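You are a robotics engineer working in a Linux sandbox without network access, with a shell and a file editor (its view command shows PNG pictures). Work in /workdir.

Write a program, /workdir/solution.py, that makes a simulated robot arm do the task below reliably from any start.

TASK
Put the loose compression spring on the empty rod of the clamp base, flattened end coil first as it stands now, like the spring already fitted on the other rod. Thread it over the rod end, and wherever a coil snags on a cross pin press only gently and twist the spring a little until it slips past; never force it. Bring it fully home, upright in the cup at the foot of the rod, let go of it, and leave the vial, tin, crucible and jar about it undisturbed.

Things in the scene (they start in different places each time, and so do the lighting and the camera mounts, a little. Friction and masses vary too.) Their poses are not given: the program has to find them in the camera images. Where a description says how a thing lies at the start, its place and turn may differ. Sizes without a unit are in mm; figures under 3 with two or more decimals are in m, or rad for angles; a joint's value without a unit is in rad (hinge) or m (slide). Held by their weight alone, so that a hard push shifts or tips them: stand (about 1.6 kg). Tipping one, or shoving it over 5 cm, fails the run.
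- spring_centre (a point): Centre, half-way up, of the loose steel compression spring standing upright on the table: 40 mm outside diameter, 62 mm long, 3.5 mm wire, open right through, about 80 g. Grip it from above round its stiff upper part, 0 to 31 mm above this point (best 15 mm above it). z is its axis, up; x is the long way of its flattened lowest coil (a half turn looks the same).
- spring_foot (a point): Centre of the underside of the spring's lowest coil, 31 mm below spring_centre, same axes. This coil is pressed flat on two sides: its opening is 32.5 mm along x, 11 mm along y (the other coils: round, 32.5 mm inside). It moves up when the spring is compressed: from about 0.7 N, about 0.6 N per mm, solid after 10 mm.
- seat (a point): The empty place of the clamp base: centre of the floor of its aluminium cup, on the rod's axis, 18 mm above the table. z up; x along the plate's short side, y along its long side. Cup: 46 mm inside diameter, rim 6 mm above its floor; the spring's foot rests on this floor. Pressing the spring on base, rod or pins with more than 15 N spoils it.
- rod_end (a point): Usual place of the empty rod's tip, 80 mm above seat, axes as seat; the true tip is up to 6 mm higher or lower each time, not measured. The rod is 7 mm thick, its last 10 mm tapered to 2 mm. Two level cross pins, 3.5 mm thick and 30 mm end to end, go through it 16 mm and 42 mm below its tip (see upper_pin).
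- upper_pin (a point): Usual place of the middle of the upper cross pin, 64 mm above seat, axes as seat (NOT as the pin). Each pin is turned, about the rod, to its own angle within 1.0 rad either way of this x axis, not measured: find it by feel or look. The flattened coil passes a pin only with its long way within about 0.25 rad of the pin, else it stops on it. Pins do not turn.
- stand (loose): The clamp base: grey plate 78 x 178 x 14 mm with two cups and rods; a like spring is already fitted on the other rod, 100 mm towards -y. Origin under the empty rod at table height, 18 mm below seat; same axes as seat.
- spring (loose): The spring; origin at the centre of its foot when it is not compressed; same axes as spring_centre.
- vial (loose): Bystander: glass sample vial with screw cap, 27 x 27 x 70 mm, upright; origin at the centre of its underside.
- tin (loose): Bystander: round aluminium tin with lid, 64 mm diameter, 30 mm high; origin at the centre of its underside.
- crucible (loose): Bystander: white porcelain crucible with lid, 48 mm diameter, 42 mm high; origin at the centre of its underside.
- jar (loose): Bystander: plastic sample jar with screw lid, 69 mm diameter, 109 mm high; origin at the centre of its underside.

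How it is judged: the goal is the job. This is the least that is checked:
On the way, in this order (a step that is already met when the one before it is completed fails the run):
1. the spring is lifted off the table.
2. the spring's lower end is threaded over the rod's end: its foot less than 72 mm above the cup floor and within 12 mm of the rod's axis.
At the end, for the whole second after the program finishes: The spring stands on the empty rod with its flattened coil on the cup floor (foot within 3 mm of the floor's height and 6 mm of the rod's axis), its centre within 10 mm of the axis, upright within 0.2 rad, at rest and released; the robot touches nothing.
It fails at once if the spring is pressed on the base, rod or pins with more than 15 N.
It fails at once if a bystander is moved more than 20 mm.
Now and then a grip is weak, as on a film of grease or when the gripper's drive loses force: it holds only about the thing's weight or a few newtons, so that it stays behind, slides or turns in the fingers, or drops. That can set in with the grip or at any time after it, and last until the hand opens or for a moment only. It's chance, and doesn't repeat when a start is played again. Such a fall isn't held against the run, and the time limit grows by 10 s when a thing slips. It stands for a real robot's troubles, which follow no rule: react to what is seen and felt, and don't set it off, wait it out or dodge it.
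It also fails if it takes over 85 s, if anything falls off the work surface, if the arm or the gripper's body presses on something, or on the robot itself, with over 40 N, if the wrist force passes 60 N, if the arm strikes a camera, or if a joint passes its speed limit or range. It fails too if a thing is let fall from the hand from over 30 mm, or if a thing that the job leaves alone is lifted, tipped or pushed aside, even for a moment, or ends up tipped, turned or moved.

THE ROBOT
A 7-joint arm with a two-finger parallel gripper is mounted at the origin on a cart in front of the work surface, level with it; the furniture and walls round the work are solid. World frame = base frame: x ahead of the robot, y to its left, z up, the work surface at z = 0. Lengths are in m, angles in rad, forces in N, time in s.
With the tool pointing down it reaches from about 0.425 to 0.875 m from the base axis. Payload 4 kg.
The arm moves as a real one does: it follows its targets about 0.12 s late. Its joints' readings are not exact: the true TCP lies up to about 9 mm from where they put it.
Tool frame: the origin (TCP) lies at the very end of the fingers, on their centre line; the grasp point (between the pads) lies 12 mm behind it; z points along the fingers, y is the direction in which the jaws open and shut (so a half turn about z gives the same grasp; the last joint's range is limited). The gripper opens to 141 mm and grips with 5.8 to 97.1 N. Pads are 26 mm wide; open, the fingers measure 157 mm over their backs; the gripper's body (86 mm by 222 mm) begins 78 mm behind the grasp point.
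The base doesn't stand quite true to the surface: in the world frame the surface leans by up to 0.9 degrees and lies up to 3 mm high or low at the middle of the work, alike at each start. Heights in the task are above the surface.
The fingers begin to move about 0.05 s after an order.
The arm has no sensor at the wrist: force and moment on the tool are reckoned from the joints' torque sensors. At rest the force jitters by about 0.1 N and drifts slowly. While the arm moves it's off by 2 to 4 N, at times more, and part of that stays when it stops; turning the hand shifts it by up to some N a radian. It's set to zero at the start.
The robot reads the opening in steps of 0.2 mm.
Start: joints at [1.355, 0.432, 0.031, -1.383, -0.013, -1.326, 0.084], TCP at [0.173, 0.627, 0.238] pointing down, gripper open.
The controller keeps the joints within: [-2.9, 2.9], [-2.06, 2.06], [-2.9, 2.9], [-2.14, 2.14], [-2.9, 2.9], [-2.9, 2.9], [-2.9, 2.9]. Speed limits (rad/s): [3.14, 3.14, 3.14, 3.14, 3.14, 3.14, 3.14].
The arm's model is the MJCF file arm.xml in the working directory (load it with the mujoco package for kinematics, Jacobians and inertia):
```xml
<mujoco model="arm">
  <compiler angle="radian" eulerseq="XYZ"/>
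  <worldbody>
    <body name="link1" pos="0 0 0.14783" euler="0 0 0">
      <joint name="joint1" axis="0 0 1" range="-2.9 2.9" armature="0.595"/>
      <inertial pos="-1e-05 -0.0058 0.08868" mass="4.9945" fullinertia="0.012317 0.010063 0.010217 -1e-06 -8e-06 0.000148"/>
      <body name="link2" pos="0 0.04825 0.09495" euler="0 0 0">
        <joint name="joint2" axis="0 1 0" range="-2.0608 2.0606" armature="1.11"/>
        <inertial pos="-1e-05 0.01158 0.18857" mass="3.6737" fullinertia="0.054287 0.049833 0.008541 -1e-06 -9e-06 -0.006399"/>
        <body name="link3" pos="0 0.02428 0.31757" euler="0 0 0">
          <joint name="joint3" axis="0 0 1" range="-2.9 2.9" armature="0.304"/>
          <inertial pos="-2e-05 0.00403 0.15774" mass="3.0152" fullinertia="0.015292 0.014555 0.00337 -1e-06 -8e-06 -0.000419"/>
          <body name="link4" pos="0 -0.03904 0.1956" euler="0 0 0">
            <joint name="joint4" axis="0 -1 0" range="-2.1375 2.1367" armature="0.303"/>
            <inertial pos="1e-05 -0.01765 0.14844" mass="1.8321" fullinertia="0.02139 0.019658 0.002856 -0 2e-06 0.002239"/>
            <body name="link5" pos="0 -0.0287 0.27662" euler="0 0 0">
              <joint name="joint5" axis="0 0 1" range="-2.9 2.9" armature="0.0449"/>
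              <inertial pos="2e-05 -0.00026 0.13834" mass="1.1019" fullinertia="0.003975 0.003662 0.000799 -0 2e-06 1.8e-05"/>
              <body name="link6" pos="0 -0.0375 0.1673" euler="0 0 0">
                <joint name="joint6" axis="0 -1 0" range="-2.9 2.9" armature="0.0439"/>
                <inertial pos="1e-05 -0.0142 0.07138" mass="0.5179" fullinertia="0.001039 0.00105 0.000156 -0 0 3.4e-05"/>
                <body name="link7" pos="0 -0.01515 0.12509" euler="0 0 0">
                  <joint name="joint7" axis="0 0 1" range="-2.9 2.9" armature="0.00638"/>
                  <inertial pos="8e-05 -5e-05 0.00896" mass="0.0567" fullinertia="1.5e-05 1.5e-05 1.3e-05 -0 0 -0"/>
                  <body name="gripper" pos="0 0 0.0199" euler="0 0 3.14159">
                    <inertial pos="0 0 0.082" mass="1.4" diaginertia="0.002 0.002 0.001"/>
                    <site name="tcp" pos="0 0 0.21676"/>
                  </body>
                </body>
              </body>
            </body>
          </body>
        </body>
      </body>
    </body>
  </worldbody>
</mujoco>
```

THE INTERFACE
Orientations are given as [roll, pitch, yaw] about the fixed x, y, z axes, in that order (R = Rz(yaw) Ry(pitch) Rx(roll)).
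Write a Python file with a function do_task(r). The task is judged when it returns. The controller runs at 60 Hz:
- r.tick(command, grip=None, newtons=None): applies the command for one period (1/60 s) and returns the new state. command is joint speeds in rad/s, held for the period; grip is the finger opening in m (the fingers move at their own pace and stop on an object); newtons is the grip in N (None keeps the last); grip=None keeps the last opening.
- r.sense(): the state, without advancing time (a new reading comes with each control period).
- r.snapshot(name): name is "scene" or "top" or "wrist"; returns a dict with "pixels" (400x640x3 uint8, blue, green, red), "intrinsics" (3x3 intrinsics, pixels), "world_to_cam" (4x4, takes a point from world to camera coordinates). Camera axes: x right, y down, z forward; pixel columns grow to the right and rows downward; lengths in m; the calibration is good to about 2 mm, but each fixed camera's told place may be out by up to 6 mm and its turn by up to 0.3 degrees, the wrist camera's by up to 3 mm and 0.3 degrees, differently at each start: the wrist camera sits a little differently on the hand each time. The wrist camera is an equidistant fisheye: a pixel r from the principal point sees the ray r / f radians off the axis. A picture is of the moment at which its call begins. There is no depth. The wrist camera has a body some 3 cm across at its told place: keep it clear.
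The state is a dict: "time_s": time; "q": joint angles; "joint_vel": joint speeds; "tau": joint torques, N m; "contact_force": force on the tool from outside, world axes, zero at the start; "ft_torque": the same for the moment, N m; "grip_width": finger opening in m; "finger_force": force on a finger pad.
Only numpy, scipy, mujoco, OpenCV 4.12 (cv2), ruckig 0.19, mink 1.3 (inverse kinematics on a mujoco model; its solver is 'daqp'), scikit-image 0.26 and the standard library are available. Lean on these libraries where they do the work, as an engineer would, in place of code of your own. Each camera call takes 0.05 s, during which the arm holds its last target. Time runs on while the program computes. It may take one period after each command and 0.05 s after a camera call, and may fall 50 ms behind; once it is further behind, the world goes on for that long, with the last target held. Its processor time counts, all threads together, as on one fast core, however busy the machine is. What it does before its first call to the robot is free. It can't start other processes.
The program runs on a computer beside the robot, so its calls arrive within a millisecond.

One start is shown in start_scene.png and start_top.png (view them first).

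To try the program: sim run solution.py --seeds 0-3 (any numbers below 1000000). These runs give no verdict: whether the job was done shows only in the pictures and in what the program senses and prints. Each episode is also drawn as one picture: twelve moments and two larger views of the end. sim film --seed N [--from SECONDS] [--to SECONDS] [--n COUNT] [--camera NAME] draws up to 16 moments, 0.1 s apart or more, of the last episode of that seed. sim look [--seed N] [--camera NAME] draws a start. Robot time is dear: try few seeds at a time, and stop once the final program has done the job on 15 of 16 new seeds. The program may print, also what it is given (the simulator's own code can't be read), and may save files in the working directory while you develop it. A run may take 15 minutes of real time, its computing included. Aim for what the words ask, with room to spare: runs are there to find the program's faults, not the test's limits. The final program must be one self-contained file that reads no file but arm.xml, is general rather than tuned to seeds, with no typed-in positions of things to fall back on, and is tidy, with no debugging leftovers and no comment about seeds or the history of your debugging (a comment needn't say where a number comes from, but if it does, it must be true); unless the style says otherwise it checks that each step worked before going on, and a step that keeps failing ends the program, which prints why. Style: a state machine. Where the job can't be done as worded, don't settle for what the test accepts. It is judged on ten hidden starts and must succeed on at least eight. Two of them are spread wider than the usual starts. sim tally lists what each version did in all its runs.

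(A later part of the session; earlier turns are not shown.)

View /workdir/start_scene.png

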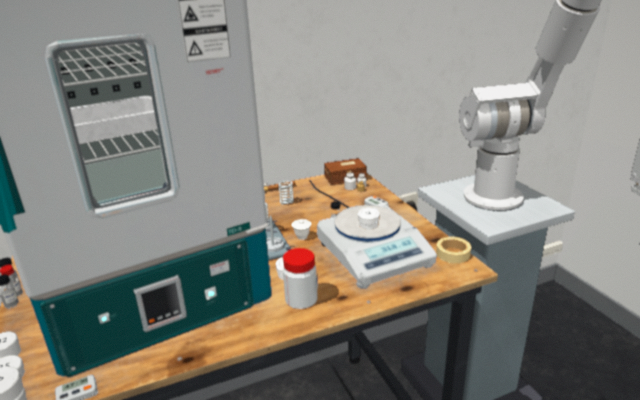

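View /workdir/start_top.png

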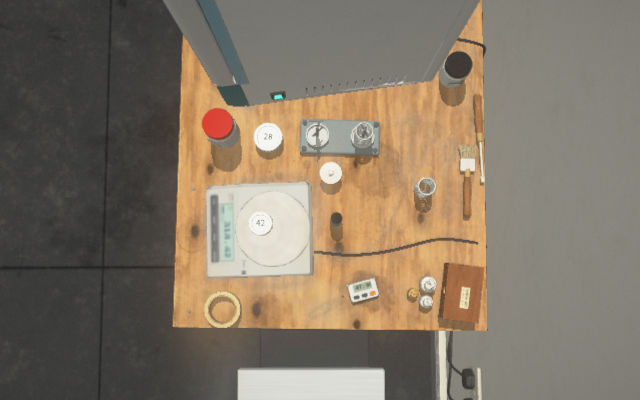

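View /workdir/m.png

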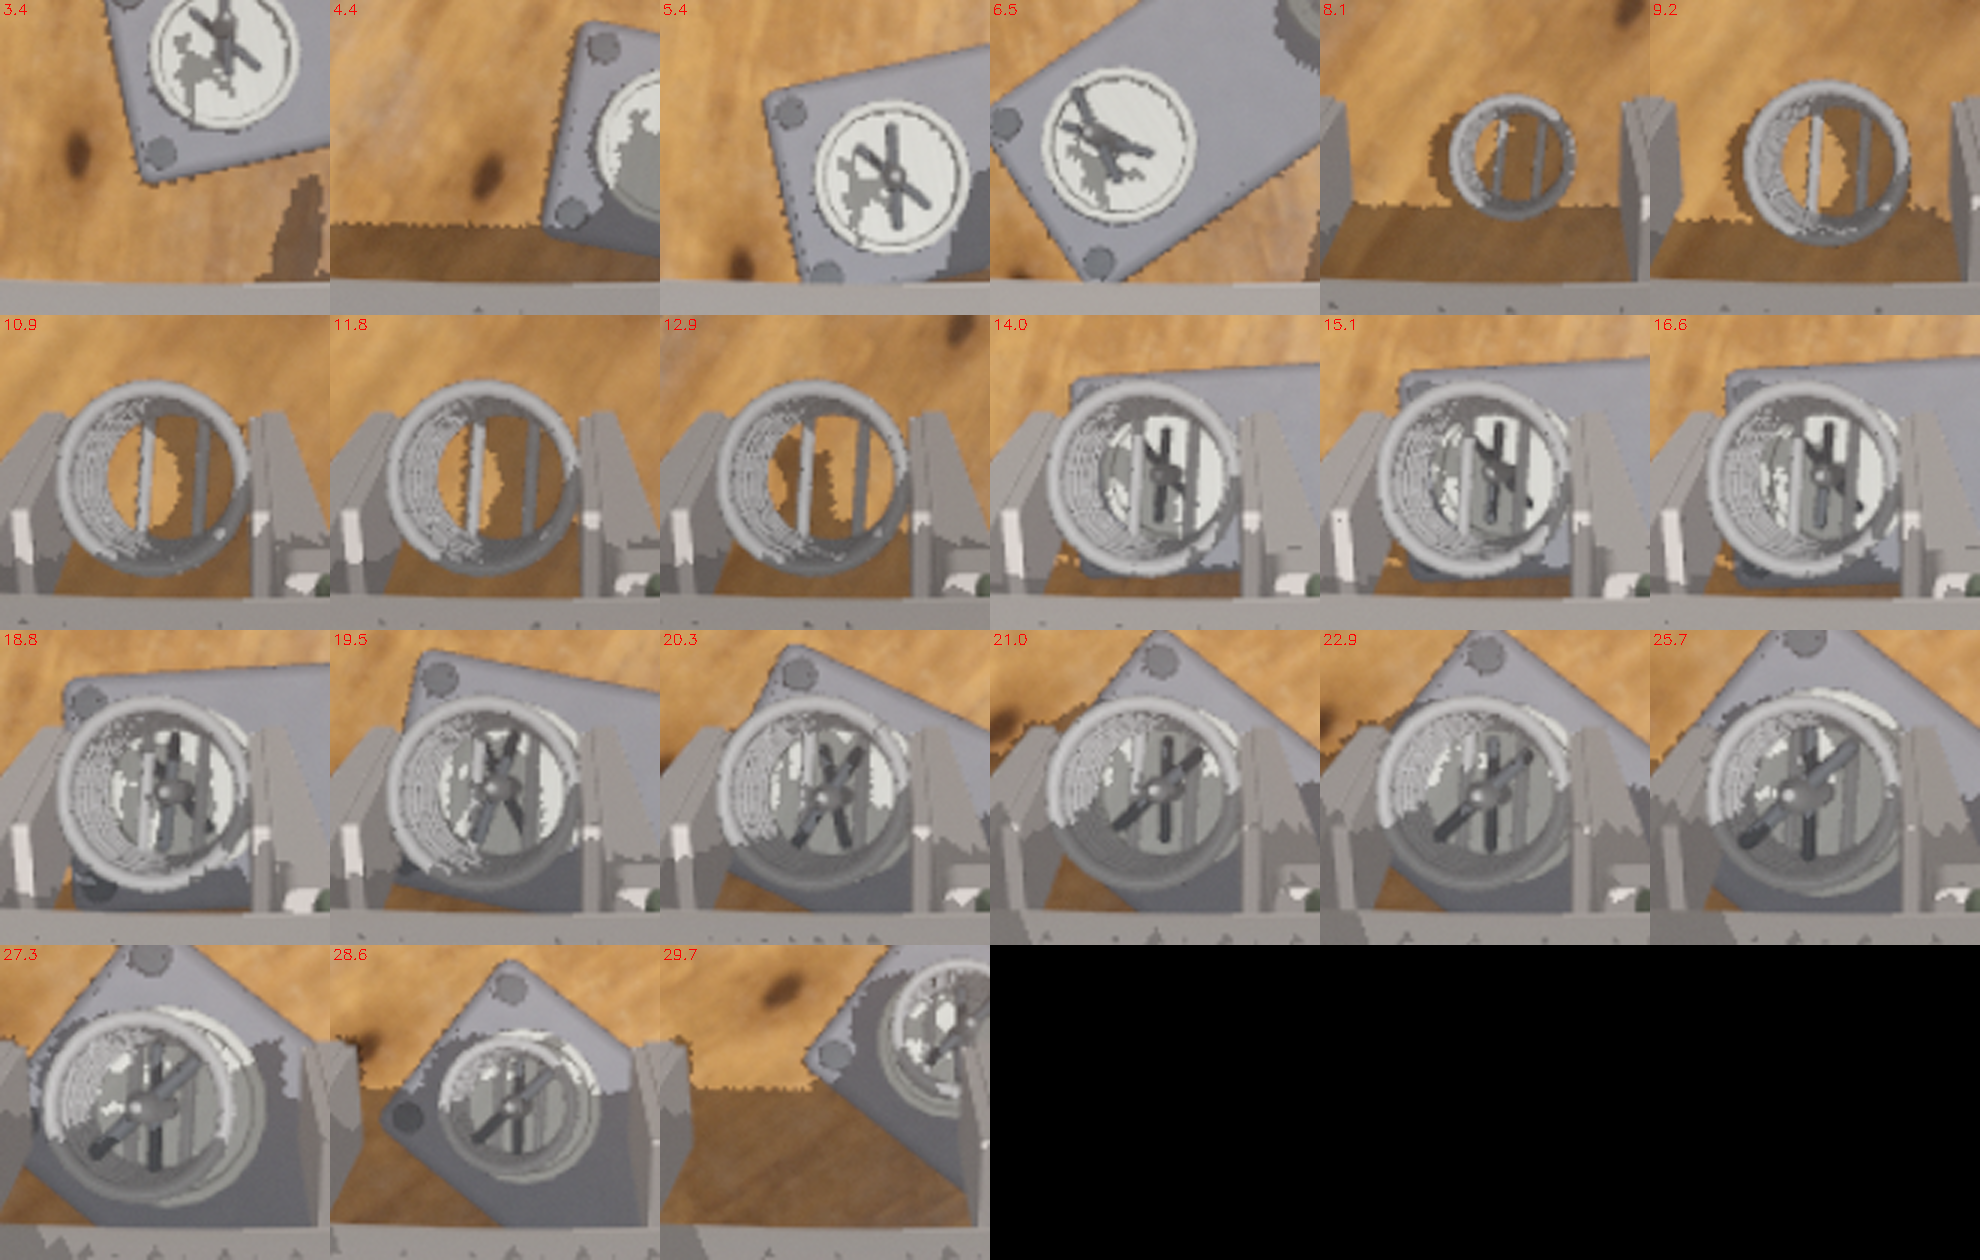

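```bash
cd /workdir; cat > t7.py <<'E'
import pickle,numpy as np,cv2
np.set_printoptions(precision=3,suppress=True,linewidth=190)
sh,log=pickle.load(open('data/e1.pk','rb'))
t=np.array([l[1]['time_s'] for l in log]);T=np.arange(1,round(t[-1]*60)+1)/60
k=np.searchsorted(t,T+1e-4)-1
qt=np.array([l[0] for l in log])[k];q=np.stack([np.interp(T,t,[l[1]['q'][j] for l in log]) for j in range(7)],1)
N=24
def lagm(x):return np.stack([np.r_[np.full(k,x[0]),x[:len(x)-k]] for k in range(N)],1)
A=lagm(qt[:,6]);X=np.c_[A[:,1:]-A[:,:1],np.ones(len(A))];c=np.linalg.solve(X.T@X+1e-7*np.eye(N),X.T@(q[:,6]-A[:,0]));h=np.r_[1-c[:-1].sum(),c[:-1]];print(h,c[-1],(h*np.arange(N)).sum())
im=np.full((7*220,1900,3),255,np.uint8)
for j in range(7):
    u=lagm(qt[:,j])@h;e=(q[:,j]-u)*1e3;v=np.gradient(u)*60;x=T/T[-1]*1900;y0=j*220+110
    for g in(-10,-5,0,5,10):cv2.line(im,(0,y0-g*9),(1900,y0-g*9),(200,200,200))
    cv2.polylines(im,[np.c_[x,y0-np.tanh(v*5)*60].astype(np.int32)],False,(255,100,0));cv2.polylines(im,[np.c_[x,y0-e*9].astype(np.int32)],False,(0,0,255),2)
cv2.imwrite('m.png',im)
E
python t7.py
```

View /workdir/m.png

```text
[0.767 0.002 0.002 0.002 0.003 0.003 0.004 0.004 0.004 0.004 0.005 0.005 0.005 0.005 0.005 0.005 0.005 0.006 0.005 0.005 0.005 0.005 0.005 0.137] 0.005921270395061086 4.410335785915377
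```

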